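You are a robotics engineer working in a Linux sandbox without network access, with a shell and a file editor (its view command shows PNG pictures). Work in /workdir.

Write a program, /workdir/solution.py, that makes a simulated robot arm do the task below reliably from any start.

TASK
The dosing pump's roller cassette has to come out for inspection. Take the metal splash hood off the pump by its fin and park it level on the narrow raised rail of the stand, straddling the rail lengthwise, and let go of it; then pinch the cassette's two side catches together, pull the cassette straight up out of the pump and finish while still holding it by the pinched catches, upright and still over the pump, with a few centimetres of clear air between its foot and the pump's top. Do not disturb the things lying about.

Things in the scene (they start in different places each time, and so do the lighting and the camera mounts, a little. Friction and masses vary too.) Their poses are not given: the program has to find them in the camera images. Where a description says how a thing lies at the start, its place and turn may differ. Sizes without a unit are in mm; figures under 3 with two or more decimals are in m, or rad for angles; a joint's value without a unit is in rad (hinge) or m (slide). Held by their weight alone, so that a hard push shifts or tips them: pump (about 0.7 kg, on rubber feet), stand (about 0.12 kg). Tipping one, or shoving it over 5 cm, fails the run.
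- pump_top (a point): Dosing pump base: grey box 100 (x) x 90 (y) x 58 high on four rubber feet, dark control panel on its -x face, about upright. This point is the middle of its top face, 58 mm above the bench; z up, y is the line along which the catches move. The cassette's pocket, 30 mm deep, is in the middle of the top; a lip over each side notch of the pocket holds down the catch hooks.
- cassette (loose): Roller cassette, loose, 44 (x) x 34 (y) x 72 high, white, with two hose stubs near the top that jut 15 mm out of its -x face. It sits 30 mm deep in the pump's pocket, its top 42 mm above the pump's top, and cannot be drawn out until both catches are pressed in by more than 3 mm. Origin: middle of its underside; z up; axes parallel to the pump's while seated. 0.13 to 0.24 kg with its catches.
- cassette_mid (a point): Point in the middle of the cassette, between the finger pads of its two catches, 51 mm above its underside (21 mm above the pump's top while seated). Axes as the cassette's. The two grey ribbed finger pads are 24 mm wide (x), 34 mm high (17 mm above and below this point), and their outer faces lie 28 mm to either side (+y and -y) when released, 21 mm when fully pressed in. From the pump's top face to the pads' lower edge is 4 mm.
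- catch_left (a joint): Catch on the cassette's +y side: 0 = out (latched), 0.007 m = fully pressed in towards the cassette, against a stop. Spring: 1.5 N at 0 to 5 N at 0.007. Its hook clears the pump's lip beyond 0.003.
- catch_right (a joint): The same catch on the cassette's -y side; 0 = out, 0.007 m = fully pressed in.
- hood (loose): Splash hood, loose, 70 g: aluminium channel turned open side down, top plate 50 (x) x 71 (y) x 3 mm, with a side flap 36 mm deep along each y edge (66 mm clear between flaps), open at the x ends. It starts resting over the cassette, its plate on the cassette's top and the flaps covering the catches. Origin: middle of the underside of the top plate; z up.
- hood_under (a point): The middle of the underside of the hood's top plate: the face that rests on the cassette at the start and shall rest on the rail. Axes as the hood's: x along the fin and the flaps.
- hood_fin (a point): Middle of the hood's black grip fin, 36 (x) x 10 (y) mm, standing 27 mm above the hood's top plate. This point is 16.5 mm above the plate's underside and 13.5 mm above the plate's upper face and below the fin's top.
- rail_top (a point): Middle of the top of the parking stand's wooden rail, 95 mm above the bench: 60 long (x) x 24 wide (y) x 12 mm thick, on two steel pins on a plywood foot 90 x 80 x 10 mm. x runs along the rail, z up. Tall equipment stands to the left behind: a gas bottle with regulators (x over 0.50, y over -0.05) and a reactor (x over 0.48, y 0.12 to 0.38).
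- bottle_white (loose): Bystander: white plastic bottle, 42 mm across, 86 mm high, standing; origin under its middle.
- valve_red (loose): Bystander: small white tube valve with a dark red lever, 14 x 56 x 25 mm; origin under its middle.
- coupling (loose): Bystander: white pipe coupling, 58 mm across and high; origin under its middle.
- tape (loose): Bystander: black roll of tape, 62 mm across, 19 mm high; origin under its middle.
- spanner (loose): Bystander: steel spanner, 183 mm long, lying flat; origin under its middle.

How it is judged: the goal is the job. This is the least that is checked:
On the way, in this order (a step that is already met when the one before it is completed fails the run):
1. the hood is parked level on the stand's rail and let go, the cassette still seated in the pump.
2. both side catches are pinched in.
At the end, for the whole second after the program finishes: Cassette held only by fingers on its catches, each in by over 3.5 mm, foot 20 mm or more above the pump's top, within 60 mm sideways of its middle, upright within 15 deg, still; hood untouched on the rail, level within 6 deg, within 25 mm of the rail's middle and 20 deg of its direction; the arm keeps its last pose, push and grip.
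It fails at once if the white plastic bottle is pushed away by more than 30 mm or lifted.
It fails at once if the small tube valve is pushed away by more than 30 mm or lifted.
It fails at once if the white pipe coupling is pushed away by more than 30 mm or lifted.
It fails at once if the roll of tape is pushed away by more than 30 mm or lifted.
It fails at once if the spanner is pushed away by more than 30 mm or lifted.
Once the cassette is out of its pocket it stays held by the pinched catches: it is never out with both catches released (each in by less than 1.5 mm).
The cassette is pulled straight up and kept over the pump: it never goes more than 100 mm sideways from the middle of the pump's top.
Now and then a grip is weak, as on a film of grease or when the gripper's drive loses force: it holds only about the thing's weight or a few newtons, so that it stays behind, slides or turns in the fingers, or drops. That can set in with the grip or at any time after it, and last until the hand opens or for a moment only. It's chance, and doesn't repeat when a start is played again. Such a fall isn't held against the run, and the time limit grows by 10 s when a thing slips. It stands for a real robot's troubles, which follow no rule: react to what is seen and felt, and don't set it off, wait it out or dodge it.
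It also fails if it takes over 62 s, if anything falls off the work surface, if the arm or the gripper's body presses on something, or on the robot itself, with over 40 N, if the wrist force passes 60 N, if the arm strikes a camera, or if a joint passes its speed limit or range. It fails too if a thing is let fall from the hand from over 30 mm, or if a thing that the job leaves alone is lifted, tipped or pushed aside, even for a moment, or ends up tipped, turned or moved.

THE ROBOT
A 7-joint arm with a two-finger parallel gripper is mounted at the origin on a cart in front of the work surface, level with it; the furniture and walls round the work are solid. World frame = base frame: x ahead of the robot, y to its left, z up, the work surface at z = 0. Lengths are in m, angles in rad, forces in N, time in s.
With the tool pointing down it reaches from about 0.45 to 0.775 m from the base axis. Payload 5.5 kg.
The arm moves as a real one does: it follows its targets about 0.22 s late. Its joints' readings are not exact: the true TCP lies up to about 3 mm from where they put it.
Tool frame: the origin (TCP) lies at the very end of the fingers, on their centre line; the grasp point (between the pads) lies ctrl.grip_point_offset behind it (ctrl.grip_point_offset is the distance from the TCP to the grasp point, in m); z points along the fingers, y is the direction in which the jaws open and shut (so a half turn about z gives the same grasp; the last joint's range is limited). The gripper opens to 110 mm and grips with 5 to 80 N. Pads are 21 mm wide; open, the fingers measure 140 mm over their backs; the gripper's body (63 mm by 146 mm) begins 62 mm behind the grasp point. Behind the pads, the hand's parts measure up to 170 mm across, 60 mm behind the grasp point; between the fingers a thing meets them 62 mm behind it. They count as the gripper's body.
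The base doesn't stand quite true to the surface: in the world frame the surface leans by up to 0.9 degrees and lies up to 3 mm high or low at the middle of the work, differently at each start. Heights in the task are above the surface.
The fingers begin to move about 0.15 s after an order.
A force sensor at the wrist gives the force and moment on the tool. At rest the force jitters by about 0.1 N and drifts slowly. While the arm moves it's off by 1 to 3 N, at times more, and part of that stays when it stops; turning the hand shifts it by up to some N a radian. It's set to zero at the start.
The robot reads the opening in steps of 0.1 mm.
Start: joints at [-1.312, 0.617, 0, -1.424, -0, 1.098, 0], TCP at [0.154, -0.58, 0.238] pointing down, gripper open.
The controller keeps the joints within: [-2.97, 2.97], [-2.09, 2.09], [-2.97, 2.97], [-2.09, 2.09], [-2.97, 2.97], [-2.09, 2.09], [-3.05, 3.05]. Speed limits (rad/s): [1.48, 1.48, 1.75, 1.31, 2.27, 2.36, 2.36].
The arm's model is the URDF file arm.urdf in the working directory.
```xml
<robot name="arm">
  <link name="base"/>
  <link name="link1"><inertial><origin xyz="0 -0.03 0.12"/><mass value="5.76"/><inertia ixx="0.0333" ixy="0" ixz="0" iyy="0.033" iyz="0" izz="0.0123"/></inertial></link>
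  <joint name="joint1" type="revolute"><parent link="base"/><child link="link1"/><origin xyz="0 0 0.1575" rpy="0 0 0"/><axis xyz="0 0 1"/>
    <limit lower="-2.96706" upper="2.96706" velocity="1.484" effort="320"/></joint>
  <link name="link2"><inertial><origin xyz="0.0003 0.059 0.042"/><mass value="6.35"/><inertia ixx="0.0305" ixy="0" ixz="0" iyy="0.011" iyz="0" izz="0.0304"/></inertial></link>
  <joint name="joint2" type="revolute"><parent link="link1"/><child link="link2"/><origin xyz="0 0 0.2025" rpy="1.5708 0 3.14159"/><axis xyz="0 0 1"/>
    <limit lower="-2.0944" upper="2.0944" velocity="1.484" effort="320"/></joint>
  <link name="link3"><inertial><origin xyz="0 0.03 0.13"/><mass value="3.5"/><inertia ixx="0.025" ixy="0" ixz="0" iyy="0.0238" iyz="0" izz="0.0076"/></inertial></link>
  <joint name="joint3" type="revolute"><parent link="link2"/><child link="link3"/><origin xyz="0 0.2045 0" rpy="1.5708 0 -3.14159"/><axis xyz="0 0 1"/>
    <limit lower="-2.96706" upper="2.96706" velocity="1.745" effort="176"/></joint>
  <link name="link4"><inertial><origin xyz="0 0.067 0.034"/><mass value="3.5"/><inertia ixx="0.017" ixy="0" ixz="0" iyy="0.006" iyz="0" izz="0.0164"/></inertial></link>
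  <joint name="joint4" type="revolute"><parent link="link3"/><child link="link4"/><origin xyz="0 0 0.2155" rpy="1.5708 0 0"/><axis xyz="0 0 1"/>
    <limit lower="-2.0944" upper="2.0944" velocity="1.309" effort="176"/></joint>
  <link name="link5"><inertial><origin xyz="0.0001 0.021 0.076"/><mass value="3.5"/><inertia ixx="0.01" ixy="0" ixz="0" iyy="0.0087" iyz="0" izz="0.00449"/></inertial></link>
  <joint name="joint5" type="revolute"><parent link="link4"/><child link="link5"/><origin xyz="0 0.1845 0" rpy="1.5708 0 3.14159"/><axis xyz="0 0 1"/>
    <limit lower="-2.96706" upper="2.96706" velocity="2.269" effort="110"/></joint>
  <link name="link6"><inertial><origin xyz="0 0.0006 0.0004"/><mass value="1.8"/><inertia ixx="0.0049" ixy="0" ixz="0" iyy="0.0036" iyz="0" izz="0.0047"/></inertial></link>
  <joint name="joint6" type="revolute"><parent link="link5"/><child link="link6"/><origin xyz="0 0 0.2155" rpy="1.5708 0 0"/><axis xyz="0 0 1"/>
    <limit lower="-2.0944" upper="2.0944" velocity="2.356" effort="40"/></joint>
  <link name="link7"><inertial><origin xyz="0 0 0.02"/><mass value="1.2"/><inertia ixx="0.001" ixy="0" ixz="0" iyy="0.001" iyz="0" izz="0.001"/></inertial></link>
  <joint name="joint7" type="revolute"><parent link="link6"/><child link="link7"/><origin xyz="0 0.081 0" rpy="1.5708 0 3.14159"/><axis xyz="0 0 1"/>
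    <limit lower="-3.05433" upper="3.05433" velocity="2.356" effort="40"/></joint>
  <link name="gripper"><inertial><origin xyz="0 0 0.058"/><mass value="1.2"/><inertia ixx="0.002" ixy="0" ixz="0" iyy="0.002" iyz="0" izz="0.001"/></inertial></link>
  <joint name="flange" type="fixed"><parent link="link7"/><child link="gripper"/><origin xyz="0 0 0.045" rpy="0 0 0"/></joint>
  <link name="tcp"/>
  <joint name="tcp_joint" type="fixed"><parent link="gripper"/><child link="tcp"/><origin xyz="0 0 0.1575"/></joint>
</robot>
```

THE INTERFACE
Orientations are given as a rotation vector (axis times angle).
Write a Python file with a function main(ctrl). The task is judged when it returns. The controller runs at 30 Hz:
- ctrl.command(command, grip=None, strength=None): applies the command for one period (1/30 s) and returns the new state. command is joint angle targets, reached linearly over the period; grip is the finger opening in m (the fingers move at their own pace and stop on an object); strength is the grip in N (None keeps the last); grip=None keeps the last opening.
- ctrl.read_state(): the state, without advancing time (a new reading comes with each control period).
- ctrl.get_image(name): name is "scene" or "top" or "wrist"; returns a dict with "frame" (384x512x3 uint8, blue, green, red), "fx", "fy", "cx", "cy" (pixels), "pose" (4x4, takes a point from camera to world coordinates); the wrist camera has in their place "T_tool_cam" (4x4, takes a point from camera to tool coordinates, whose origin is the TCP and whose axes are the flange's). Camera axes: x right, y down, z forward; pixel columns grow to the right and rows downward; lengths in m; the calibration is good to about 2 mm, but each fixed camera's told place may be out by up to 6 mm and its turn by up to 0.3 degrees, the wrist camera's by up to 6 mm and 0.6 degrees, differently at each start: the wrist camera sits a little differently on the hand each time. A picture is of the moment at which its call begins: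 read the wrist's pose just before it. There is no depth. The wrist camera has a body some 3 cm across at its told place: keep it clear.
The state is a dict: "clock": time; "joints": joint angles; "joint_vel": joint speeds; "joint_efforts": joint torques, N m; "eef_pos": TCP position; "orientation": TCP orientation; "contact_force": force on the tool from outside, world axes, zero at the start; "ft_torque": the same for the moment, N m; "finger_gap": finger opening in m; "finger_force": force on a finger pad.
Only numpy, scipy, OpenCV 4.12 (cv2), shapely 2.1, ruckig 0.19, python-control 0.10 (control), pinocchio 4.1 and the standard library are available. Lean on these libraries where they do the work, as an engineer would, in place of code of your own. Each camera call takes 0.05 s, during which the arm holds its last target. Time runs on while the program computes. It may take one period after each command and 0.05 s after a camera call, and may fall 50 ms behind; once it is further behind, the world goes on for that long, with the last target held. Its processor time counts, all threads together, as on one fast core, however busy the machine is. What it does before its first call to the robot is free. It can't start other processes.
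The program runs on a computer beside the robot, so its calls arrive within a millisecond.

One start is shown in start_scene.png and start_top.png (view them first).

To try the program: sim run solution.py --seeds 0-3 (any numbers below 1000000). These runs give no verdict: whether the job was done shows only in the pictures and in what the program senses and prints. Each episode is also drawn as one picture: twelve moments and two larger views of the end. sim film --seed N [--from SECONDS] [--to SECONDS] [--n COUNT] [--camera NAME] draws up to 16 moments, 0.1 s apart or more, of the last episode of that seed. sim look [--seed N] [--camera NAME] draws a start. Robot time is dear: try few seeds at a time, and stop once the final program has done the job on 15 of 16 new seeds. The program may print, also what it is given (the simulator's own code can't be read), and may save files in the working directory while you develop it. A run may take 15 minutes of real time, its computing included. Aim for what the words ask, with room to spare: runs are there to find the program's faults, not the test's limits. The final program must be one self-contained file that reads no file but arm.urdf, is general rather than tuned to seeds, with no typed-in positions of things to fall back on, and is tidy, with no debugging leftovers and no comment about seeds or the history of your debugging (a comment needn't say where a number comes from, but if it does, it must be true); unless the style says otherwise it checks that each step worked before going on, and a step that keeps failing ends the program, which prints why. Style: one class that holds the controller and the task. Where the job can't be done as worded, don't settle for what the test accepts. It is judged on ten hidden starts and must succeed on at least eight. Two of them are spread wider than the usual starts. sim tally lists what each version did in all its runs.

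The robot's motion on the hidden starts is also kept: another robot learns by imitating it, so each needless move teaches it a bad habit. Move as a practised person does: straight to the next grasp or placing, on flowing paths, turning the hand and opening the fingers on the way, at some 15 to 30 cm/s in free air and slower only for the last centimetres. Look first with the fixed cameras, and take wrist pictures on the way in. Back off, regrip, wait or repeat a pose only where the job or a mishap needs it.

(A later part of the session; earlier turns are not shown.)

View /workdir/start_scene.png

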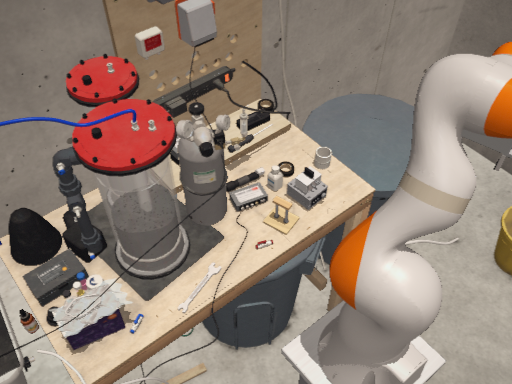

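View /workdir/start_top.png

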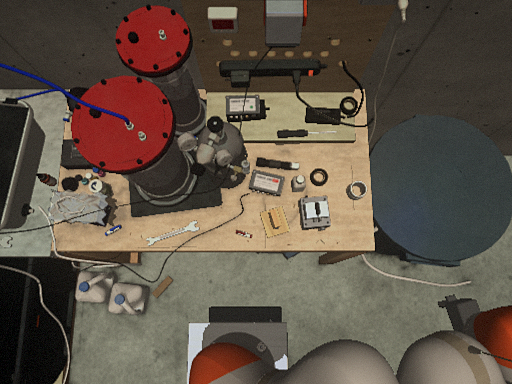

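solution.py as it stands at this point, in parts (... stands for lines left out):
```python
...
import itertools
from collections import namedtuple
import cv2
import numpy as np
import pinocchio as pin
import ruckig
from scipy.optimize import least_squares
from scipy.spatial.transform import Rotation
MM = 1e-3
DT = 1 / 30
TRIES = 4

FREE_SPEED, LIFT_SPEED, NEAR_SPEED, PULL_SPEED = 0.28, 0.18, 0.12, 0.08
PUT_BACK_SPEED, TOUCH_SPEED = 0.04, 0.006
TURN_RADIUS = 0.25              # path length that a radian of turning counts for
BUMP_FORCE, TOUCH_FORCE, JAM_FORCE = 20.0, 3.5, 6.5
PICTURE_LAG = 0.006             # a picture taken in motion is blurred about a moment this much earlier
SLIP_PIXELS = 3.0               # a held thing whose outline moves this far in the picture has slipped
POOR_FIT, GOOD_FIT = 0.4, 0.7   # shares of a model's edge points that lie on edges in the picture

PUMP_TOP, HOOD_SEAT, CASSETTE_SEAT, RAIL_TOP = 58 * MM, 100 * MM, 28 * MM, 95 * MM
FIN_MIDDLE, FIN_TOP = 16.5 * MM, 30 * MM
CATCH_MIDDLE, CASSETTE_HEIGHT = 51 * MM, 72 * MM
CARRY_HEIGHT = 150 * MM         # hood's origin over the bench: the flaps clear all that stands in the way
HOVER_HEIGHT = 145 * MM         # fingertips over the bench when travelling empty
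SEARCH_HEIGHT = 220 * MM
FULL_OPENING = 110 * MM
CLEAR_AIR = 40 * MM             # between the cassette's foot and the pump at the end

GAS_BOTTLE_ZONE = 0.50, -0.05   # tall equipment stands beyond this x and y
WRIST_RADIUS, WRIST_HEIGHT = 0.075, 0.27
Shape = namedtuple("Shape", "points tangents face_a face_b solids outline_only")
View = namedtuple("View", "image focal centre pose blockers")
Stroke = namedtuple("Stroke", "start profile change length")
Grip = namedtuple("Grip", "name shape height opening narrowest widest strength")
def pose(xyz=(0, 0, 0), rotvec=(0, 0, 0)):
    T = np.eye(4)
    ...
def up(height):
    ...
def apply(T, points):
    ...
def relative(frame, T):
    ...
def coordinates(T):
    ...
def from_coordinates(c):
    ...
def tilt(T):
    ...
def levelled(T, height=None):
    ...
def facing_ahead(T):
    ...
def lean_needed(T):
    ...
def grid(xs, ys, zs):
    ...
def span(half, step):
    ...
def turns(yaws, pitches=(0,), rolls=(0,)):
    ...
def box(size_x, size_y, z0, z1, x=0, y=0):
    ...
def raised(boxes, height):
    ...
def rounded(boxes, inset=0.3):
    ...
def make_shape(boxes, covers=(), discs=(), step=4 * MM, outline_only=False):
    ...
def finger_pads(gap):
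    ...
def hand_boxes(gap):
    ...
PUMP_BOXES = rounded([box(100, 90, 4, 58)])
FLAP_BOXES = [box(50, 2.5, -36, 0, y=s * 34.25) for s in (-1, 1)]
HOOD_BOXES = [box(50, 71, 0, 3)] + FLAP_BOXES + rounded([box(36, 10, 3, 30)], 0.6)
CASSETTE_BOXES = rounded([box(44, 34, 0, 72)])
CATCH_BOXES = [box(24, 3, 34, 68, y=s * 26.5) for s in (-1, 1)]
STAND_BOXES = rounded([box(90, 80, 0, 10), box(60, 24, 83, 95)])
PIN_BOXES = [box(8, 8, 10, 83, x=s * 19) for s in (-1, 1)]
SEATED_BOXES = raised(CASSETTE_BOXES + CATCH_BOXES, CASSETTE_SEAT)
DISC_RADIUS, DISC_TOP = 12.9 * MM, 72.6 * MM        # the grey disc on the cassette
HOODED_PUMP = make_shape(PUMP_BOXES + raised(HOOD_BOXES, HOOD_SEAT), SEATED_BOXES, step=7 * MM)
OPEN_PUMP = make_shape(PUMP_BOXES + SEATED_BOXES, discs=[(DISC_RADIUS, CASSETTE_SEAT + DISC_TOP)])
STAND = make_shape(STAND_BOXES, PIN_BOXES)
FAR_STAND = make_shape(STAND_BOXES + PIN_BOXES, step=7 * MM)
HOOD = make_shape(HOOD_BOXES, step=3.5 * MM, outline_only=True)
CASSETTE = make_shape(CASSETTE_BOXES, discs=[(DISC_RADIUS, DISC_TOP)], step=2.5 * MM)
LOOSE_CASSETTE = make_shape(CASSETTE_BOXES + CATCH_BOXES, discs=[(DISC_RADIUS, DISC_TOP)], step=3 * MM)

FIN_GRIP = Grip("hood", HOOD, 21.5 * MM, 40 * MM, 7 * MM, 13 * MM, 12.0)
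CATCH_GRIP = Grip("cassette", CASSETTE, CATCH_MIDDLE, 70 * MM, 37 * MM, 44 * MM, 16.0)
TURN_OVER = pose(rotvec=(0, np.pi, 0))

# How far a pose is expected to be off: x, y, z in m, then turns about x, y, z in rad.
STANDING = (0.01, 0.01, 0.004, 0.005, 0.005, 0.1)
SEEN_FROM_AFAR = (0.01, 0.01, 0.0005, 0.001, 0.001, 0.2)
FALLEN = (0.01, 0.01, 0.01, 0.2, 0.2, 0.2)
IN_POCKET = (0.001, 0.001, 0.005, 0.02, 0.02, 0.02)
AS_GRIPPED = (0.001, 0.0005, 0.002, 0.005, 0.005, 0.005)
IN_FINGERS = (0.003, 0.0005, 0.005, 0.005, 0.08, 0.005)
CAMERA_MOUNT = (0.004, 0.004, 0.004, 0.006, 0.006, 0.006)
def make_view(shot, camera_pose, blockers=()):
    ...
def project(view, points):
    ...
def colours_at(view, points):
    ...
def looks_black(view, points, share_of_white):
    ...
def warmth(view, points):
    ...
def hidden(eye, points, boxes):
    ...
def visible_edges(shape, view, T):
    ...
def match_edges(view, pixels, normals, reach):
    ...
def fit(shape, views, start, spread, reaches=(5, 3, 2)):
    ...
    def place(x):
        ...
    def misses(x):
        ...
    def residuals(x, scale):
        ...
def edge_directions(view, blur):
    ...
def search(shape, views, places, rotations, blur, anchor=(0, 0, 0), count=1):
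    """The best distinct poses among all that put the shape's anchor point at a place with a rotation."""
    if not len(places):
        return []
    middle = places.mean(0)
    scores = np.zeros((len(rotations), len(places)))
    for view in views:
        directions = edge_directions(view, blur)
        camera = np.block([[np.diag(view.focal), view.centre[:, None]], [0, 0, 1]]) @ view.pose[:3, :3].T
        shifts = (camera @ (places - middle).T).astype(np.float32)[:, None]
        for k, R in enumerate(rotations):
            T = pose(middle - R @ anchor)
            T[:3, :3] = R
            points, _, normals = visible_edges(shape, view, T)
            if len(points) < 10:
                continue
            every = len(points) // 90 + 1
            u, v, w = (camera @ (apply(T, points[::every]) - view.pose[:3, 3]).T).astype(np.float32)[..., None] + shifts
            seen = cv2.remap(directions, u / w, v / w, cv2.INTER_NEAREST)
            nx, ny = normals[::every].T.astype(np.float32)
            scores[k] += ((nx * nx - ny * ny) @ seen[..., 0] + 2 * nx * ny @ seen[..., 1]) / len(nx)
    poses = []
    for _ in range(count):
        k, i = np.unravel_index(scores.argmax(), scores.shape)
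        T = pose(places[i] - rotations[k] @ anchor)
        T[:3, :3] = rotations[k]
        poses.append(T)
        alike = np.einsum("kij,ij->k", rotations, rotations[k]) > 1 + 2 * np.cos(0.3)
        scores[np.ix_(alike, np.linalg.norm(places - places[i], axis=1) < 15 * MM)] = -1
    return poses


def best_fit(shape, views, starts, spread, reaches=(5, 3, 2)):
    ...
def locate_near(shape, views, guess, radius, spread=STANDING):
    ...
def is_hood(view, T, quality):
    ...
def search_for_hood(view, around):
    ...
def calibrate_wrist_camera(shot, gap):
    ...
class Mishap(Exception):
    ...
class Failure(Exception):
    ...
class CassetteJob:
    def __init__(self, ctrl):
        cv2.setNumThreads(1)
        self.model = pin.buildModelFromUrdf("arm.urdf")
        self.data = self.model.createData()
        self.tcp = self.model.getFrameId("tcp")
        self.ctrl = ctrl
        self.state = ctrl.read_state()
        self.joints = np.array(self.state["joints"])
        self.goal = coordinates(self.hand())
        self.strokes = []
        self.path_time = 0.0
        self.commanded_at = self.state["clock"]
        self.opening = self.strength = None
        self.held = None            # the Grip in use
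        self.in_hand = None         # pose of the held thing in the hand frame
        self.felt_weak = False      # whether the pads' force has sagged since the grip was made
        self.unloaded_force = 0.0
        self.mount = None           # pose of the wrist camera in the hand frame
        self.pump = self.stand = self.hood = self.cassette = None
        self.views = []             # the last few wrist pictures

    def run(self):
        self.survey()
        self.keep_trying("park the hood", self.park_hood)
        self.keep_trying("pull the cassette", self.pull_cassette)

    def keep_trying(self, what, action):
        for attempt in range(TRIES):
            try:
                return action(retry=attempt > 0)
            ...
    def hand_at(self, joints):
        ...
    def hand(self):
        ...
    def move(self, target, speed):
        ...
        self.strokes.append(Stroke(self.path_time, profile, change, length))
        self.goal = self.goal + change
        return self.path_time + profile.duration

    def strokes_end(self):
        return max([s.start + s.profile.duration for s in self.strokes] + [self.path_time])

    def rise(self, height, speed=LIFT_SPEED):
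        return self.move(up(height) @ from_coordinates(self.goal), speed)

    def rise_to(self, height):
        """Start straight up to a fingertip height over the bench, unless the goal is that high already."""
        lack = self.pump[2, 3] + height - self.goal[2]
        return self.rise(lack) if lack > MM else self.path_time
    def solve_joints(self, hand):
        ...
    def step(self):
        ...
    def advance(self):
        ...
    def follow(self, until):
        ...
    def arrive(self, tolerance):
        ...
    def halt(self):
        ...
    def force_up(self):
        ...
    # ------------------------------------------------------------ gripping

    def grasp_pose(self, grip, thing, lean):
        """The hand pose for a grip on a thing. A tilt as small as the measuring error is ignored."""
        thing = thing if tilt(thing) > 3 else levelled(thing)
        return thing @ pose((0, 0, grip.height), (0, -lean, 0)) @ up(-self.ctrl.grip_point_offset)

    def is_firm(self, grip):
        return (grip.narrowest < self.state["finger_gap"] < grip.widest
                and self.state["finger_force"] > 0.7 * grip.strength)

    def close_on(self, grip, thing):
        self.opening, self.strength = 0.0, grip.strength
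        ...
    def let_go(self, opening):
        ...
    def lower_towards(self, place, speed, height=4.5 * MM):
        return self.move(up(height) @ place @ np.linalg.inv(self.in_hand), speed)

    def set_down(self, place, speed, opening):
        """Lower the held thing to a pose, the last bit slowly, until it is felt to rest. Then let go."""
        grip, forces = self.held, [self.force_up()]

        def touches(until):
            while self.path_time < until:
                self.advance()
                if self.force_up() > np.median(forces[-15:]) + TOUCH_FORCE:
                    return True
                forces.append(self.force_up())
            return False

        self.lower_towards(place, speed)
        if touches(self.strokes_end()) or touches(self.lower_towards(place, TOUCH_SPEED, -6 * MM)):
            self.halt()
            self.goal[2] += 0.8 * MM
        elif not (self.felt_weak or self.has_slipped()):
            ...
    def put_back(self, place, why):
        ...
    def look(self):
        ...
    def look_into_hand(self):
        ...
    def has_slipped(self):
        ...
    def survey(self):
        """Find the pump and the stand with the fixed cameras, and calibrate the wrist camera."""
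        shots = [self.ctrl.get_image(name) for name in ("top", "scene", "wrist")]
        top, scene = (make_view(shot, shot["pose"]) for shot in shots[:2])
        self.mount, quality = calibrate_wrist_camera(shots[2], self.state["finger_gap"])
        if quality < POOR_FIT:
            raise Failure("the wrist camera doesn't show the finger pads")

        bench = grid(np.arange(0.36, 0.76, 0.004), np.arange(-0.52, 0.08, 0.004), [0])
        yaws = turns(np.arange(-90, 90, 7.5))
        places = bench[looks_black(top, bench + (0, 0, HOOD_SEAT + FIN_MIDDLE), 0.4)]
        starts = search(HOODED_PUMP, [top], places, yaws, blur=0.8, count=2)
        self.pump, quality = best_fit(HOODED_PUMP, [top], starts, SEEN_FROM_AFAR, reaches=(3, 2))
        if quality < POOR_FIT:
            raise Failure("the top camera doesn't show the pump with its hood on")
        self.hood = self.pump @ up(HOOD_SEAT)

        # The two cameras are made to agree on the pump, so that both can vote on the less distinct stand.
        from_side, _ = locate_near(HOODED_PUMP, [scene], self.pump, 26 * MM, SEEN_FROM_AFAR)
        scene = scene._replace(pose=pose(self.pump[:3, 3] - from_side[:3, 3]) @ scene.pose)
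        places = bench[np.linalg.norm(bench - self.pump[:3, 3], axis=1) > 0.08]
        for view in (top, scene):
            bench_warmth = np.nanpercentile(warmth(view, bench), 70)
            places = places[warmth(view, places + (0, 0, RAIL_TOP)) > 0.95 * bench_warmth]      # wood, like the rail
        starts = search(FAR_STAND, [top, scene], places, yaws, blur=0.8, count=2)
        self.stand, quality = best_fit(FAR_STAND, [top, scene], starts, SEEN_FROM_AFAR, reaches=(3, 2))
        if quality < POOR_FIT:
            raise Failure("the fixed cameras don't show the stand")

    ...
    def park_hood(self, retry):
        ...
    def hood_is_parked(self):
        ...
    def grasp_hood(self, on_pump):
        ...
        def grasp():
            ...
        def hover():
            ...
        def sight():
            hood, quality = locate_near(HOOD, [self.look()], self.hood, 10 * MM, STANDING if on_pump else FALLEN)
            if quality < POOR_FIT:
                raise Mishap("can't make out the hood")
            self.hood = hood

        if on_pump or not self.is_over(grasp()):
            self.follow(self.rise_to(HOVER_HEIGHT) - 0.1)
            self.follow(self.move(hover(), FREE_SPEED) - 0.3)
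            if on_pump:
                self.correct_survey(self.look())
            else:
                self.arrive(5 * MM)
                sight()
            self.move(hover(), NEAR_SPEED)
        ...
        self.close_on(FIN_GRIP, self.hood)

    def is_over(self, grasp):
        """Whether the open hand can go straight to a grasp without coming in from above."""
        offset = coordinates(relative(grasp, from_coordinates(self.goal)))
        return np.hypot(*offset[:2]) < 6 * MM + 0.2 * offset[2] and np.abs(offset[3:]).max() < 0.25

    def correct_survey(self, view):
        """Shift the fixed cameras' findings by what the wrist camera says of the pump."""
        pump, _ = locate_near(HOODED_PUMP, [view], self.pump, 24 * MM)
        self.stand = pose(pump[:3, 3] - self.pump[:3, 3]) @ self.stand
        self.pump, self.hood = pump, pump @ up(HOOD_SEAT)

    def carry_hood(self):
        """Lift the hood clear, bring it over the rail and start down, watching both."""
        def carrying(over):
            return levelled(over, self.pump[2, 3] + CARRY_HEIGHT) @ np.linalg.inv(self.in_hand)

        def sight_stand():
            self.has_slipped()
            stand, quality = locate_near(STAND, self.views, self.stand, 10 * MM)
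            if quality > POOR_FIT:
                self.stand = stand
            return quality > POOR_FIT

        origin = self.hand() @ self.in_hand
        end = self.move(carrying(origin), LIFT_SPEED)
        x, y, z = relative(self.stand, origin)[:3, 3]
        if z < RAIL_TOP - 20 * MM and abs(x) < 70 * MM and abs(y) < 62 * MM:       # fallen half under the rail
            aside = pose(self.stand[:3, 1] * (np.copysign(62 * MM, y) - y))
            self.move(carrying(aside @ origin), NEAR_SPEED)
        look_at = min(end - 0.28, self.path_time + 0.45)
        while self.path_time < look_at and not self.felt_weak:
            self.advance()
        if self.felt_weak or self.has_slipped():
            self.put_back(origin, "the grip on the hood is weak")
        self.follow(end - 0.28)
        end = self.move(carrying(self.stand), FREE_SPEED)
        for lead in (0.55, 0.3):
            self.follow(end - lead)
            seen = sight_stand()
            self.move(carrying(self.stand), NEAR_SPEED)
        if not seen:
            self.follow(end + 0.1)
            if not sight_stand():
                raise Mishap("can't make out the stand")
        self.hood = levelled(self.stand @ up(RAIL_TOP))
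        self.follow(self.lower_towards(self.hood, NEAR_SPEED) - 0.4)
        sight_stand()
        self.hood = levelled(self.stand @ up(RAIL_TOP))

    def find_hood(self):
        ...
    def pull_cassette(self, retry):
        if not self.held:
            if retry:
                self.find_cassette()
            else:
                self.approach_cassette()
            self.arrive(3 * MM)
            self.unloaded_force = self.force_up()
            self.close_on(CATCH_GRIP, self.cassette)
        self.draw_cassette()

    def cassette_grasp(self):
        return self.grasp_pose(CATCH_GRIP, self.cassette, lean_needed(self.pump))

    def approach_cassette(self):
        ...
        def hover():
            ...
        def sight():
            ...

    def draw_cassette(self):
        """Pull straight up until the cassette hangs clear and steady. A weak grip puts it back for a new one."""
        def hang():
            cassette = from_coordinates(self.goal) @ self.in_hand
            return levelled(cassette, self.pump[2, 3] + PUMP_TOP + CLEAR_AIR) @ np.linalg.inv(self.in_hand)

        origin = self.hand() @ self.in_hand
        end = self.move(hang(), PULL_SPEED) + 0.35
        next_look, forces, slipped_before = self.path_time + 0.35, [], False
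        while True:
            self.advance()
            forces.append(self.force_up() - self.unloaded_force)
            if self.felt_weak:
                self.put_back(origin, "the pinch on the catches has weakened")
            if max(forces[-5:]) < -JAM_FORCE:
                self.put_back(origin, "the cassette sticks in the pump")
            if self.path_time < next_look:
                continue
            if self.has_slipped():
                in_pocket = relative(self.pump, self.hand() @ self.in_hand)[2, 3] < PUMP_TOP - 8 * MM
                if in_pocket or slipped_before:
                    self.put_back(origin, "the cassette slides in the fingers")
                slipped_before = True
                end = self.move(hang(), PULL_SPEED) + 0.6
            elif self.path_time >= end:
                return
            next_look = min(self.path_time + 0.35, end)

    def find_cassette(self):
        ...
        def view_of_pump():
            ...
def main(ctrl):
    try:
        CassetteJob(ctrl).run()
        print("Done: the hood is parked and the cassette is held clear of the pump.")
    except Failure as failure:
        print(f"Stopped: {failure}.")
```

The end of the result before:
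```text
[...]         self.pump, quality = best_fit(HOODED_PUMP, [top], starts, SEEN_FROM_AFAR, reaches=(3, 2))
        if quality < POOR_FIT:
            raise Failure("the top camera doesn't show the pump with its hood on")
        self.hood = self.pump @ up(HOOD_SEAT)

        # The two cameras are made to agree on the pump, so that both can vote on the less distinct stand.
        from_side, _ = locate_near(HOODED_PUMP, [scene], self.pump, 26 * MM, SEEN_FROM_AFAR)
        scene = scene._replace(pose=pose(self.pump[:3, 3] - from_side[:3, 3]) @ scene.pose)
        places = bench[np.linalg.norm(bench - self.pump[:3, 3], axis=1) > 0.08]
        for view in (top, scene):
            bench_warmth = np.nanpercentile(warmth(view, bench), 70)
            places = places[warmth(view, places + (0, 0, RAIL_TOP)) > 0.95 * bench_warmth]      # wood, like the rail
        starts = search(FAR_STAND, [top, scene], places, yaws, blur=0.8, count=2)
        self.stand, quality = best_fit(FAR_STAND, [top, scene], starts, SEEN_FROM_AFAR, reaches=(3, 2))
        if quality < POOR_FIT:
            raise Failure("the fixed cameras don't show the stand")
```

```bash
cd /workdir; python3 - <<'E'
s=open('solution.py').read()
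def rep(a,b):
    global s
    assert s.count(a)==1,a
    s=s.replace(a,b)
def between(a,b,new):
    global s
    i=s.index(a);j=s.index(b,i);s=s[:i]+new+s[j:]
rep('''> 0.95 * bench_warmth]      # wood, like the rail''','''> 1.05 * bench_warmth]''')
rep('''        for view in (top, scene):
''','''        for view in (top, scene):       # the rail's wood is redder than the bench's
''')
rep("FIN_MIDDLE), 0.4)]","FIN_MIDDLE), 0.5)]")
rep("FIN_MIDDLE, FIN_TOP = 16.5 * MM, 30 * MM\nCATCH_MIDDLE, CASSETTE_HEIGHT = 51 * MM, 72 * MM","FIN_MIDDLE, CATCH_MIDDLE, CASSETTE_HEIGHT = 16.5 * MM, 51 * MM, 72 * MM")
rep("BUMP_FORCE, TOUCH_FORCE, JAM_FORCE = 20.0, 3.5, 6.5","BUMP_FORCE, SNAG_FORCE, TOUCH_FORCE, JAM_FORCE = 20.0, 8.0, 3.5, 6.5")
rep('''    middle = places.mean(0)
''','''    places = places[::len(places) // 30000 + 1]     # cv2.remap takes fewer than 2 ** 15 columns
    middle = places.mean(0)
''')
rep('''    def rise(self, height, speed=LIFT_SPEED):
        return self.move(up(height) @ from_coordinates(self.goal), speed)''','''    def rise(self, height):
        return self.move(up(height) @ from_coordinates(self.goal), LIFT_SPEED)''')
rep('''    def is_firm(''','''    def held_pose(self):
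        return self.hand() @ self.in_hand

    def is_firm(''')
s=s.replace("= self.hand() @ self.in_hand","= self.held_pose()").replace("self.pump, self.hand() @ self.in_hand)","self.pump, self.held_pose())")
rep('''        def touches(until):
            while self.path_time < until:
                self.advance()
                if self.force_up() > np.median(forces[-15:]) + TOUCH_FORCE:
''','''        def is_high():
            return self.held_pose()[2, 3] > place[2, 3] + 9 * MM

        def touches(until):
            while self.path_time < until:
                self.advance()
                if self.force_up() > np.median(forces[-15:]) + (SNAG_FORCE if is_high() else TOUCH_FORCE):
''')
rep('''            self.goal[2] += 0.8 * MM
''','''            self.goal[2] += 0.8 * MM        # takes the load off the stiff arm before the fingers open
            if is_high() and not self.felt_weak:
                raise Mishap(f"the {grip.name} snagged on its way down")
''')
rep('''            if on_pump:
                self.correct_survey(self.look())
            else:
                self.arrive(5 * MM)
                sight()
''','''            if not (on_pump and self.correct_survey()):
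                self.arrive(5 * MM)
                if not (on_pump and self.correct_survey()):
                    sight()
''')
between("    def correct_survey(","    def carry_hood(",'''    def correct_survey(self):
        """Shift the fixed cameras' findings by what a wrist picture says of the pump, if it shows it."""
        pump, quality = locate_near(HOODED_PUMP, [self.look()], self.pump, 24 * MM)
        if quality < 0.75 * POOR_FIT:       # the hood never sits quite as the model has it
            return False
        self.stand = pose(pump[:3, 3] - self.pump[:3, 3]) @ self.stand
        self.pump, self.hood = pump, pump @ up(HOOD_SEAT)
        return True

''')
rep("PULL_SPEED) + 0.35","PULL_SPEED) + 0.5")
rep('''        self.keep_trying("pull the cassette", self.pull_cassette)
''','''        self.keep_trying("pull the cassette", self.pull_cassette)
        hood, cassette = relative(self.stand, self.hood), relative(self.pump, self.held_pose())
        print(f"Done: the hood is parked {np.hypot(*hood[:2, 3]) / MM:.1f} mm from the rail's middle; the cassette "
              f"hangs {(cassette[2, 3] - PUMP_TOP) / MM:.0f} mm over the pump, tilted {tilt(cassette):.1f} deg, "
              f"pinched to {self.state['finger_gap'] / MM:.1f} mm.")
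''')
rep('''        print("Done: the hood is parked and the cassette is held clear of the pump.")
''','')
rep('''        self.draw_cassette()
''','''        self.draw_cassette()
        cassette = relative(self.pump, self.held_pose())
        if cassette[2, 3] < PUMP_TOP + 0.75 * CLEAR_AIR or tilt(cassette) > 8:
            raise Mishap("the cassette doesn't hang upright and clear of the pump")
''')
rep("        self.unloaded_force = 0.0\n","        self.unloaded_force = 0.0   # upward wrist force just before the cassette is gripped\n")
rep("        self.felt_weak = False      # whether the pads' force has sagged since the grip was made","        self.felt_weak = False      # whether the present grip has shown itself to be weak")
rep('''FIN_GRIP = Grip(''','''# Height of the grasp point on the thing, opening on the way in, range of the gap when gripped, force.
FIN_GRIP = Grip(''')
open('solution.py','w').write(s)
E
sed -n '/^def finger_pads/,/^class Mishap/p;/the hood$/,$p' solution.py; awk 'length>120' solution.py; OMP_NUM_THREADS=1 python3 t_sv2.py
```

```text
def finger_pads(gap):
    return make_shape([box(21, 3, -0.5, 25.5, y=s * (gap / MM + 3) / 2) for s in (-1, 1)],
                      step=1.5 * MM, outline_only=True)


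def hand_boxes(gap):
    return np.array([box(23, 17, -1, 75, y=s * (gap / MM + 15) / 2) for s in (-1, 1)] + [box(65, 170, 73, 110)])


PUMP_BOXES = rounded([box(100, 90, 4, 58)])
FLAP_BOXES = [box(50, 2.5, -36, 0, y=s * 34.25) for s in (-1, 1)]
HOOD_BOXES = [box(50, 71, 0, 3)] + FLAP_BOXES + rounded([box(36, 10, 3, 30)], 0.6)
CASSETTE_BOXES = rounded([box(44, 34, 0, 72)])
CATCH_BOXES = [box(24, 3, 34, 68, y=s * 26.5) for s in (-1, 1)]
STAND_BOXES = rounded([box(90, 80, 0, 10), box(60, 24, 83, 95)])
PIN_BOXES = [box(8, 8, 10, 83, x=s * 19) for s in (-1, 1)]
SEATED_BOXES = raised(CASSETTE_BOXES + CATCH_BOXES, CASSETTE_SEAT)
DISC_RADIUS, DISC_TOP = 12.9 * MM, 72.6 * MM        # the grey disc on the cassette

HOODED_PUMP = make_shape(PUMP_BOXES + raised(HOOD_BOXES, HOOD_SEAT), SEATED_BOXES, step=7 * MM)
OPEN_PUMP = make_shape(PUMP_BOXES + SEATED_BOXES, discs=[(DISC_RADIUS, CASSETTE_SEAT + DISC_TOP)])
STAND = make_shape(STAND_BOXES, PIN_BOXES)
FAR_STAND = make_shape(STAND_BOXES + PIN_BOXES, step=7 * MM)
HOOD = make_shape(HOOD_BOXES, step=3.5 * MM, outline_only=True)
CASSETTE = make_shape(CASSETTE_BOXES, discs=[(DISC_RADIUS, DISC_TOP)], step=2.5 * MM)
LOOSE_CASSETTE = make_shape(CASSETTE_BOXES + CATCH_BOXES, discs=[(DISC_RADIUS, DISC_TOP)], step=3 * MM)

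# Height of the grasp point on the thing, opening on the way in, range of the gap when gripped, force.
FIN_GRIP = Grip("hood", HOOD, 21.5 * MM, 40 * MM, 7 * MM, 13 * MM, 12.0)
CATCH_GRIP = Grip("cassette", CASSETTE, CATCH_MIDDLE, 70 * MM, 37 * MM, 44 * MM, 16.0)
TURN_OVER = pose(rotvec=(0, np.pi, 0))

# How far a pose is expected to be off: x, y, z in m, then turns about x, y, z in rad.
STANDING = (0.01, 0.01, 0.004, 0.005, 0.005, 0.1)
SEEN_FROM_AFAR = (0.01, 0.01, 0.0005, 0.001, 0.001, 0.2)
FALLEN = (0.01, 0.01, 0.01, 0.2, 0.2, 0.2)
IN_POCKET = (0.001, 0.001, 0.005, 0.02, 0.02, 0.02)
AS_GRIPPED = (0.001, 0.0005, 0.002, 0.005, 0.005, 0.005)
IN_FINGERS = (0.003, 0.0005, 0.005, 0.005, 0.08, 0.005)
CAMERA_MOUNT = (0.004, 0.004, 0.004, 0.006, 0.006, 0.006)


# ---------------------------------------------------------------- vision

def make_view(shot, camera_pose, blockers=()):
    return View(shot["frame"].astype(np.float32), np.array([shot["fx"], shot["fy"]]),
                np.array([shot["cx"], shot["cy"]]), camera_pose, list(blockers))


def project(view, points):
    p = (points - view.pose[:3, 3]) @ view.pose[:3, :3]
    return p[..., :2] / np.maximum(p[..., 2:], MM) * view.focal + view.centre


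def colours_at(view, points):
    u, v = np.rint(project(view, points)).astype(int).T
    rows, columns = view.image.shape[:2]
    inside = (u >= 0) & (u < columns) & (v >= 0) & (v < rows)
    return np.where(inside[:, None], view.image[v % rows, u % columns], np.nan)


def looks_black(view, points, share_of_white):
    return colours_at(view, points).max(1) < share_of_white * np.percentile(view.image[::4, ::4], 95)


def warmth(view, points):
    blue, _, red = colours_at(view, points).T
    return (red + 5) / (blue + 5)


def hidden(eye, points, boxes):
    """Which of the points have a box between them and the eye."""
    ray = (eye - points + 1e-9).T
    a = (boxes[:, 0, :, None] + 0.05 * MM - points.T) / ray
    b = (boxes[:, 1, :, None] - 0.05 * MM - points.T) / ray
    enter, leave = np.minimum(a, b).max(1), np.maximum(a, b).min(1)
    return ((enter < leave) & (leave > 0) & (enter < 1)).any(0)


def visible_edges(shape, view, T):
    """The edge points of a shape at pose T that the view shows, with their pixels and image normals."""
    eye = relative(T, view.pose)[:3, 3]
    a, b = (((eye - shape.points) * face).sum(1) > 0 for face in (shape.face_a, shape.face_b))
    keep = np.flatnonzero(a ^ b if shape.outline_only else a | b)
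    keep = keep[~hidden(eye, shape.points[keep], shape.solids)]
    for frame, boxes in view.blockers:
        keep = keep[~hidden(relative(frame, view.pose)[:3, 3], apply(relative(frame, T), shape.points[keep]), boxes)]
    points = shape.points[keep]
    pixels = project(view, apply(T, points))
    along = project(view, apply(T, points + MM * shape.tangents[keep])) - pixels
    normals = along[:, ::-1] * (1, -1) / (np.linalg.norm(along, axis=1, keepdims=True) + 1e-9)
    inside = ((pixels > 4) & (pixels < np.array(view.image.shape[1::-1]) - 5)).all(1)
    return points[inside], pixels[inside], normals[inside]


def match_edges(view, pixels, normals, reach):
    """The best picture edge within reach along each normal, to a fraction of a pixel, and whether there is one."""
    across = pixels[:, None] + np.arange(-reach - 2, reach + 3)[:, None] * normals[:, None]
    tangents = (normals[:, ::-1] * (1, -1))[:, None]
    colours = sum(cv2.remap(view.image, (across + s * tangents).astype(np.float32), None, cv2.INTER_LINEAR,
                            borderMode=cv2.BORDER_REPLICATE) for s in (-1.2, 0, 1.2)) / 3
    strength = np.linalg.norm(colours[:, 2:] - colours[:, :-2], axis=2)
    left, mid, right = strength[:, :-2], strength[:, 1:-1], strength[:, 2:]
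    offsets = np.arange(-reach, reach + 1)
    merit = ((mid >= left) & (mid > right) & (mid > 6)) * np.sqrt(mid) * np.exp(-(offsets / reach) ** 2)
    best = np.arange(len(merit)), merit.argmax(1)
    found = merit[best] > 0
    curvature = np.where(found, (left - 2 * mid + right)[best], -1)
    shift = offsets[best[1]] + 0.5 * (left - right)[best] / curvature
    return pixels + shift[:, None] * normals, found


def fit(shape, views, start, spread, reaches=(5, 3, 2)):
    """Refine a pose until the shape's edges lie on the pictures'. Returns it and the share that do."""
    spread = np.array(spread)

    def place(x):
        T = pose(start[:3, 3] + x[:3] * spread[:3], x[3:] * spread[3:])
        T[:3, :3] = T[:3, :3] @ start[:3, :3]
        return T

    def misses(x):
        T = place(x)
        return np.concatenate([((project(v, apply(T, p)) - seen) * n).sum(1) for v, p, seen, n in matches])

    def residuals(x, scale):
        e = misses(x) / scale
        return np.r_[0.5 * np.sign(e) * np.sqrt(np.log1p(e * e)), x]

    x = np.zeros(6)
    for reach in reaches:
        matches, total = [], 0
        for view in views:
            points, pixels, normals = visible_edges(shape, view, place(x))
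            if len(points):
                seen, found = match_edges(view, pixels, normals, reach)
                matches.append((view, points[found], seen[found], normals[found]))
                total += len(points)
        if total < 20:
            return start, 0.0
        x = least_squares(residuals, x, args=(reach / 4,), method="lm", xtol=1e-2, ftol=1e-2).x
    return place(x), np.sum(np.abs(misses(x)) < 1.0) / max(total, 60)


def edge_directions(view, blur):
    """At each pixel, the doubled angle of the edge normal as a vector whose length grows to 1 with contrast."""
    image = cv2.sqrt(view.image * 255)
    gx, gy = (cv2.Sobel(image, cv2.CV_32F, *d, scale=0.25) for d in ((1, 0), (0, 1)))
    xx, yy, xy = (cv2.transform(a * b, np.ones((1, 3))) for a, b in ((gx, gx), (gy, gy), (gx, gy)))
    contrast = xx + yy + 20.0 ** 2
    return cv2.GaussianBlur(cv2.merge([(xx - yy) / contrast, 2 * xy / contrast]), (0, 0), blur)


def search(shape, views, places, rotations, blur, anchor=(0, 0, 0), count=1):
    """The best distinct poses among all that put the shape's anchor point at a place with a rotation."""
    if not len(places):
        return []
    places = places[::len(places) // 30000 + 1]     # cv2.remap takes fewer than 2 ** 15 columns
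    middle = places.mean(0)
    scores = np.zeros((len(rotations), len(places)))
    for view in views:
        directions = edge_directions(view, blur)
        camera = np.block([[np.diag(view.focal), view.centre[:, None]], [0, 0, 1]]) @ view.pose[:3, :3].T
        shifts = (camera @ (places - middle).T).astype(np.float32)[:, None]
        for k, R in enumerate(rotations):
            T = pose(middle - R @ anchor)
            T[:3, :3] = R
            points, _, normals = visible_edges(shape, view, T)
            if len(points) < 10:
                continue
            every = len(points) // 90 + 1
            u, v, w = (camera @ (apply(T, points[::every]) - view.pose[:3, 3]).T).astype(np.float32)[..., None] + shifts
            seen = cv2.remap(directions, u / w, v / w, cv2.INTER_NEAREST)
            nx, ny = normals[::every].T.astype(np.float32)
            scores[k] += ((nx * nx - ny * ny) @ seen[..., 0] + 2 * nx * ny @ seen[..., 1]) / len(nx)
    poses = []
    for _ in range(count):
        k, i = np.unravel_index(scores.argmax(), scores.shape)
        T = pose(places[i] - rotations[k] @ anchor)
        T[:3, :3] = rotations[k]
        poses.append(T)
        alike = np.einsum("kij,ij->k", rotations, rotations[k]) > 1 + 2 * np.cos(0.3)
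        scores[np.ix_(alike, np.linalg.norm(places - places[i], axis=1) < 15 * MM)] = -1
    return poses


def best_fit(shape, views, starts, spread, reaches=(5, 3, 2)):
    return max((fit(shape, views, T, spread, reaches) for T in starts), key=lambda r: r[1], default=(None, 0.0))


def locate_near(shape, views, guess, radius, spread=STANDING):
    """Find a thing that stands within a radius of the guess: a search in the last view, then a fit to all."""
    steps = span(radius, 2 * MM)
    starts = search(shape, views[-1:], guess[:3, 3] + grid(steps, steps, [0]),
                    turns(span(7.5, 2.5)) @ guess[:3, :3], blur=2.0)
    return best_fit(shape, views, starts, spread)


def is_hood(view, T, quality):
    """Whether a fitted pose is beyond doubt the hood with its fin up: a black fin on a lighter plate."""
    if quality < GOOD_FIT or tilt(T) > 25:
        return False
    fin = apply(T, MM * grid([-10, 0, 10], [0], [20]))
    plate = apply(T, MM * grid([-15, 0, 15], [-28, -20, 20, 28], [3]))
    return np.median(colours_at(view, fin)) < 0.65 * np.median(colours_at(view, plate))


def search_for_hood(view, around):
    """The pose of a fallen hood within 16 cm of a point on the bench, or None."""
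    steps = span(0.16, 3 * MM)
    places = around + grid(steps, steps, np.arange(48, 122, 6) * MM)
    places = places[looks_black(view, places, 0.3)]
    hand, fingers = view.blockers[0]
    places = places[~hidden(relative(hand, view.pose)[:3, 3], apply(np.linalg.inv(hand), places), fingers)]
    for tilts in ([0], [-16, 0, 16]):
        rotations = turns(np.arange(-90, 90, 10), tilts, tilts)
        starts = search(HOOD, [view], places, rotations, 2.0, np.array([0, 0, FIN_MIDDLE]), count=6)
        fits = [fit(HOOD, [view], T, FALLEN, reaches=(8, 5, 3, 2)) for T in starts]
        fits = [(T, quality) for T, quality in fits if is_hood(view, T, quality)]
        if fits:
            return max(fits, key=lambda r: r[1])[0]
    return None


def calibrate_wrist_camera(shot, gap):
    """The camera's pose in the hand frame, corrected by where the black finger pads appear."""
    view, pads = make_view(shot, TURN_OVER @ shot["T_tool_cam"]), finger_pads(gap)
    places = grid(span(9 * MM, 0.6 * MM), span(9 * MM, 0.6 * MM), span(5 * MM, 2.5 * MM))
    starts = search(pads, [view], places, turns([0]), blur=1.2)
    T, quality = best_fit(pads, [view], starts, CAMERA_MOUNT, reaches=(5, 4, 3, 2))
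    return relative(T, view.pose), quality


# ---------------------------------------------------------------- the job

class Mishap(Exception):
    # ------------------------------------------------------------ the hood

    def park_hood(self, retry):
        if not self.held:
            if retry:
                self.find_hood()
                if self.hood_is_parked():
                    return
            self.grasp_hood(on_pump=not retry)
        self.carry_hood()
        self.set_down(self.hood, NEAR_SPEED, CATCH_GRIP.opening)
        self.follow(self.rise_to(HOVER_HEIGHT) - 0.3)
        self.hood, quality = fit(HOOD, [self.look()], self.hood, FALLEN)
        if quality < POOR_FIT or not self.hood_is_parked():
            raise Mishap("the hood doesn't sit well on the rail")

    def hood_is_parked(self):
        x, y, z, yaw = coordinates(facing_ahead(relative(self.stand @ up(RAIL_TOP), self.hood)))[:4]
        return abs(x) < 14 * MM and abs(y) < 7 * MM and abs(z) < 7 * MM and abs(yaw) < 0.18 and tilt(self.hood) < 5

    def grasp_hood(self, on_pump):
        """Come down on the fin, correcting the aim from wrist pictures on the way, and grip it."""
        self.opening = FIN_GRIP.opening
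        lean = max(lean_needed(self.hood), lean_needed(self.stand))

        def grasp():
            return self.grasp_pose(FIN_GRIP, self.hood, lean)

        def hover():
            return up(max(55 * MM, self.pump[2, 3] + HOVER_HEIGHT - grasp()[2, 3])) @ grasp()

        def sight():
            hood, quality = locate_near(HOOD, [self.look()], self.hood, 10 * MM, STANDING if on_pump else FALLEN)
            if quality < POOR_FIT:
                raise Mishap("can't make out the hood")
            self.hood = hood

        if on_pump or not self.is_over(grasp()):
            self.follow(self.rise_to(HOVER_HEIGHT) - 0.1)
            self.follow(self.move(hover(), FREE_SPEED) - 0.3)
            if not (on_pump and self.correct_survey()):
                self.arrive(5 * MM)
                if not (on_pump and self.correct_survey()):
                    sight()
            self.move(hover(), NEAR_SPEED)
        self.follow(self.move(up(4 * MM) @ grasp(), NEAR_SPEED) - 0.22)
        sight()
        self.move(grasp(), NEAR_SPEED)
        self.arrive(4 * MM)
        self.close_on(FIN_GRIP, self.hood)

    def is_over(self, grasp):
        """Whether the open hand can go straight to a grasp without coming in from above."""
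        offset = coordinates(relative(grasp, from_coordinates(self.goal)))
        return np.hypot(*offset[:2]) < 6 * MM + 0.2 * offset[2] and np.abs(offset[3:]).max() < 0.25

    def correct_survey(self):
        """Shift the fixed cameras' findings by what a wrist picture says of the pump, if it shows it."""
        pump, quality = locate_near(HOODED_PUMP, [self.look()], self.pump, 24 * MM)
        if quality < 0.75 * POOR_FIT:       # the hood never sits quite as the model has it
            return False
        self.stand = pose(pump[:3, 3] - self.pump[:3, 3]) @ self.stand
        self.pump, self.hood = pump, pump @ up(HOOD_SEAT)
        return True

    def carry_hood(self):
        """Lift the hood clear, bring it over the rail and start down, watching both."""
        def carrying(over):
            return levelled(over, self.pump[2, 3] + CARRY_HEIGHT) @ np.linalg.inv(self.in_hand)

        def sight_stand():
            self.has_slipped()
            stand, quality = locate_near(STAND, self.views, self.stand, 10 * MM)
            if quality > POOR_FIT:
                self.stand = stand
            return quality > POOR_FIT

        origin = self.held_pose()
        end = self.move(carrying(origin), LIFT_SPEED)
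        x, y, z = relative(self.stand, origin)[:3, 3]
        if z < RAIL_TOP - 20 * MM and abs(x) < 70 * MM and abs(y) < 62 * MM:       # fallen half under the rail
            aside = pose(self.stand[:3, 1] * (np.copysign(62 * MM, y) - y))
            self.move(carrying(aside @ origin), NEAR_SPEED)
        look_at = min(end - 0.28, self.path_time + 0.45)
        while self.path_time < look_at and not self.felt_weak:
            self.advance()
        if self.felt_weak or self.has_slipped():
            self.put_back(origin, "the grip on the hood is weak")
        self.follow(end - 0.28)
        end = self.move(carrying(self.stand), FREE_SPEED)
        for lead in (0.55, 0.3):
            self.follow(end - lead)
            seen = sight_stand()
            self.move(carrying(self.stand), NEAR_SPEED)
        if not seen:
            self.follow(end + 0.1)
            if not sight_stand():
                raise Mishap("can't make out the stand")
        self.hood = levelled(self.stand @ up(RAIL_TOP))
        self.follow(self.lower_towards(self.hood, NEAR_SPEED) - 0.4)
        sight_stand()
        self.hood = levelled(self.stand @ up(RAIL_TOP))

    def find_hood(self):
        """Look for the hood where it was to rest, else from higher up all round where it was lost."""
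        self.let_go(FIN_GRIP.opening)
        view = self.look()
        hood, quality = locate_near(HOOD, [view], self.hood, 8 * MM, FALLEN)
        if not is_hood(view, hood, quality):
            self.opening = FULL_OPENING
            self.follow(self.rise_to(SEARCH_HEIGHT) - 0.3)
            for x, y in (self.goal[:2], (self.pump[:2, 3] + self.stand[:2, 3]) / 2):
                spot = pose((x, y, self.pump[2, 3]))
                self.move(spot @ up(SEARCH_HEIGHT) @ pose(rotvec=(0, -lean_needed(spot), 0)), FREE_SPEED)
                self.arrive(8 * MM)
                hood = search_for_hood(self.look(), spot[:3, 3])
                if hood is not None:
                    break
            else:
                raise Failure("the hood is nowhere to be seen with its fin up")
        self.hood = facing_ahead(hood)

    # ------------------------------------------------------------ the cassette

    def pull_cassette(self, retry):
        if not self.held:
            if retry:
                self.find_cassette()
            else:
                self.approach_cassette()
            self.arrive(3 * MM)
            self.unloaded_force = self.force_up()
            self.close_on(CATCH_GRIP, self.cassette)
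        self.draw_cassette()
        cassette = relative(self.pump, self.held_pose())
        if cassette[2, 3] < PUMP_TOP + 0.75 * CLEAR_AIR or tilt(cassette) > 8:
            raise Mishap("the cassette doesn't hang upright and clear of the pump")

    def cassette_grasp(self):
        return self.grasp_pose(CATCH_GRIP, self.cassette, lean_needed(self.pump))

    def approach_cassette(self):
        """Come down round the seated cassette, correcting the aim from wrist pictures on the way."""
        def hover():
            return up(self.pump[2, 3] + HOVER_HEIGHT - self.cassette_grasp()[2, 3]) @ self.cassette_grasp()

        def sight():
            pump, quality = locate_near(OPEN_PUMP, [self.look()], self.pump, 10 * MM)
            if quality > POOR_FIT:
                self.pump, self.cassette = pump, pump @ up(CASSETTE_SEAT)
            return quality > POOR_FIT

        self.opening, self.cassette = CATCH_GRIP.opening, self.pump @ up(CASSETTE_SEAT)
        self.follow(self.rise_to(HOVER_HEIGHT) - 0.1)
        self.follow(self.move(hover(), FREE_SPEED) - 0.3)
        sight()
        self.move(hover(), NEAR_SPEED)
        self.follow(self.move(up(4 * MM) @ self.cassette_grasp(), NEAR_SPEED) - 0.45)
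        if not sight():
            raise Mishap("can't make out the cassette in the pump")
        self.move(self.cassette_grasp(), NEAR_SPEED)

    def draw_cassette(self):
        """Pull straight up until the cassette hangs clear and steady. A weak grip puts it back for a new one."""
        def hang():
            cassette = from_coordinates(self.goal) @ self.in_hand
            return levelled(cassette, self.pump[2, 3] + PUMP_TOP + CLEAR_AIR) @ np.linalg.inv(self.in_hand)

        origin = self.held_pose()
        end = self.move(hang(), PULL_SPEED) + 0.5
        next_look, forces, slipped_before = self.path_time + 0.35, [], False
        while True:
            self.advance()
            forces.append(self.force_up() - self.unloaded_force)
            if self.felt_weak:
                self.put_back(origin, "the pinch on the catches has weakened")
            if max(forces[-5:]) < -JAM_FORCE:
                self.put_back(origin, "the cassette sticks in the pump")
            if self.path_time < next_look:
                continue
            if self.has_slipped():
                in_pocket = relative(self.pump, self.held_pose())[2, 3] < PUMP_TOP - 8 * MM
                if in_pocket or slipped_before:
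                    self.put_back(origin, "the cassette slides in the fingers")
                slipped_before = True
                end = self.move(hang(), PULL_SPEED) + 0.6
            elif self.path_time >= end:
                return
            next_look = min(self.path_time + 0.35, end)

    def find_cassette(self):
        """Look for the cassette in the pocket, else from higher up all over the pump, and head for its catches."""
        def view_of_pump():
            view = self.look()
            return view._replace(blockers=view.blockers + [(self.pump, np.array(PUMP_BOXES))])

        self.let_go(CATCH_GRIP.opening)
        top, heights = np.array([0, 0, CASSETTE_HEIGHT]), HOOD_SEAT + np.arange(-2, 34, 1.5) * MM
        views = [view_of_pump()]
        places = apply(self.pump, grid(span(2 * MM, MM), span(2 * MM, MM), heights))
        starts = search(CASSETTE, views, places, self.pump[None, :3, :3], 2.0, top)
        self.cassette, quality = best_fit(CASSETTE, views, starts, IN_POCKET)
        if quality < GOOD_FIT or not self.is_over(self.cassette_grasp()):
            self.follow(self.rise_to(HOVER_HEIGHT + 30 * MM) - 0.2)
            self.move(levelled(self.pump @ up(HOVER_HEIGHT + 30 * MM)), FREE_SPEED)
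            self.arrive(5 * MM)
            views = [view_of_pump()]
            steps = span(40 * MM, 2.5 * MM)
            starts = search(LOOSE_CASSETTE, views, apply(self.pump, grid(steps, steps, heights[::3])),
                            turns([-10, 0, 10], span(20, 10), span(20, 10)) @ self.pump[:3, :3], 2.0, top, count=5)
            self.cassette, quality = best_fit(LOOSE_CASSETTE, views, starts, FALLEN)
            if quality < POOR_FIT:
                raise Mishap("can't find the cassette standing in or on the pump")
            self.follow(self.move(self.cassette_grasp() @ up(45 * MM), NEAR_SPEED))
            self.cassette, _ = fit(LOOSE_CASSETTE, views + [view_of_pump()], self.cassette, FALLEN)
        self.move(self.cassette_grasp(), PULL_SPEED)


def main(ctrl):
    try:
        CassetteJob(ctrl).run()
    except Failure as failure:
        print(f"Stopped: {failure}.")
dark []
bright []
cold []
warm []
colddark []
[118.6 118.2   0. ] [147.3 133.5  31.6]
```

```bash
cd /workdir; python3 - <<'E'
s=open('solution.py').read()
def rep(a,b):
    global s
    assert s.count(a)==1,a
    s=s.replace(a,b)
rep('''            if not (on_pump and self.correct_survey()):
                self.arrive(5 * MM)
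                if not (on_pump and self.correct_survey()):
                    sight()
''','''            seen_in_passing = on_pump and self.correct_survey()
            if not seen_in_passing:
                self.arrive(5 * MM)
                if on_pump:
                    self.correct_survey()
                sight()
''')
rep('''            if quality < POOR_FIT:
                raise Mishap("can't find the cassette''','''            if quality < GOOD_FIT:
                raise Mishap("can't find the cassette''')
open('solution.py','w').write(s)
E
sim run solution.py --seeds 1000-1007 | sed 's/(forces smoothed.*limit)//'
```

```text
seed 1000: ran (12.52 s, 0.17 s of it while the program computed)
  peaks : {'wrist_N': 19.66, 'joint_speed': 0.42}
  printed:
    Done: the hood is parked 0.4 mm from the rail's middle; the cassette hangs 40 mm over the pump, tilted 0.7 deg, pinched to 40.4 mm.
seed 1001: ran (13.29 s, 0.14 s of it while the program computed)
  peaks : {'wrist_N': 21.65, 'joint_speed': 0.43}
  printed:
    Done: the hood is parked 0.9 mm from the rail's middle; the cassette hangs 40 mm over the pump, tilted 1.2 deg, pinched to 40.5 mm.
seed 1002: ran (11.84 s, 0.12 s of it while the program computed)
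  peaks : {'wrist_N': 18.19, 'joint_speed': 0.44}
  printed:
    Done: the hood is parked 0.1 mm from the rail's middle; the cassette hangs 40 mm over the pump, tilted 1.0 deg, pinched to 40.5 mm.
seed 1003: ran (12.43 s, 0.15 s of it while the program computed)
  peaks : {'wrist_N': 18.15, 'joint_speed': 0.61}
  printed:
    Done: the hood is parked 0.3 mm from the rail's middle; the cassette hangs 40 mm over the pump, tilted 0.7 deg, pinched to 40.5 mm.
seed 1004: ran (12.03 s, 0.12 s of it while the program computed)
  peaks : {'wrist_N': 16.93, 'joint_speed': 0.37}
  printed:
    Done: the hood is parked 0.2 mm from the rail's middle; the cassette hangs 40 mm over the pump, tilted 0.4 deg, pinched to 40.5 mm.
seed 1005: ran (12.21 s, 0.12 s of it while the program computed)
  peaks : {'wrist_N': 21.83, 'joint_speed': 0.39}
  printed:
    Done: the hood is parked 0.1 mm from the rail's middle; the cassette hangs 40 mm over the pump, tilted 0.5 deg, pinched to 40.5 mm.
seed 1006: ran (12.82 s, 0.07 s of it while the program computed)
  peaks : {'wrist_N': 17.52, 'joint_speed': 0.59}
  printed:
    Done: the hood is parked 0.2 mm from the rail's middle; the cassette hangs 40 mm over the pump, tilted 0.7 deg, pinched to 40.4 mm.
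seed 1007: ran (12.27 s, 0.12 s of it while the program computed)
  peaks : {'wrist_N': 19.67, 'joint_speed': 0.51}
  printed:
    Done: the hood is parked 0.1 mm from the rail's middle; the cassette hangs 40 mm over the pump, tilted 0.1 deg, pinched to 40.4 mm.
seed 1000 drawn, picture: /workdir/pics/film_66_1000.png
seed 1001 drawn, picture: /workdir/pics/film_66_1001.png
seed 1002 drawn, picture: /workdir/pics/film_66_1002.png
seed 1003 drawn, picture: /workdir/pics/film_66_1003.png
seed 1004 drawn, picture: /workdir/pics/film_66_1004.png
seed 1005 drawn, picture: /workdir/pics/film_66_1005.png
seed 1006 drawn, picture: /workdir/pics/film_66_1006.png
seed 1007 drawn, picture: /workdir/pics/film_66_1007.png
8 run
```

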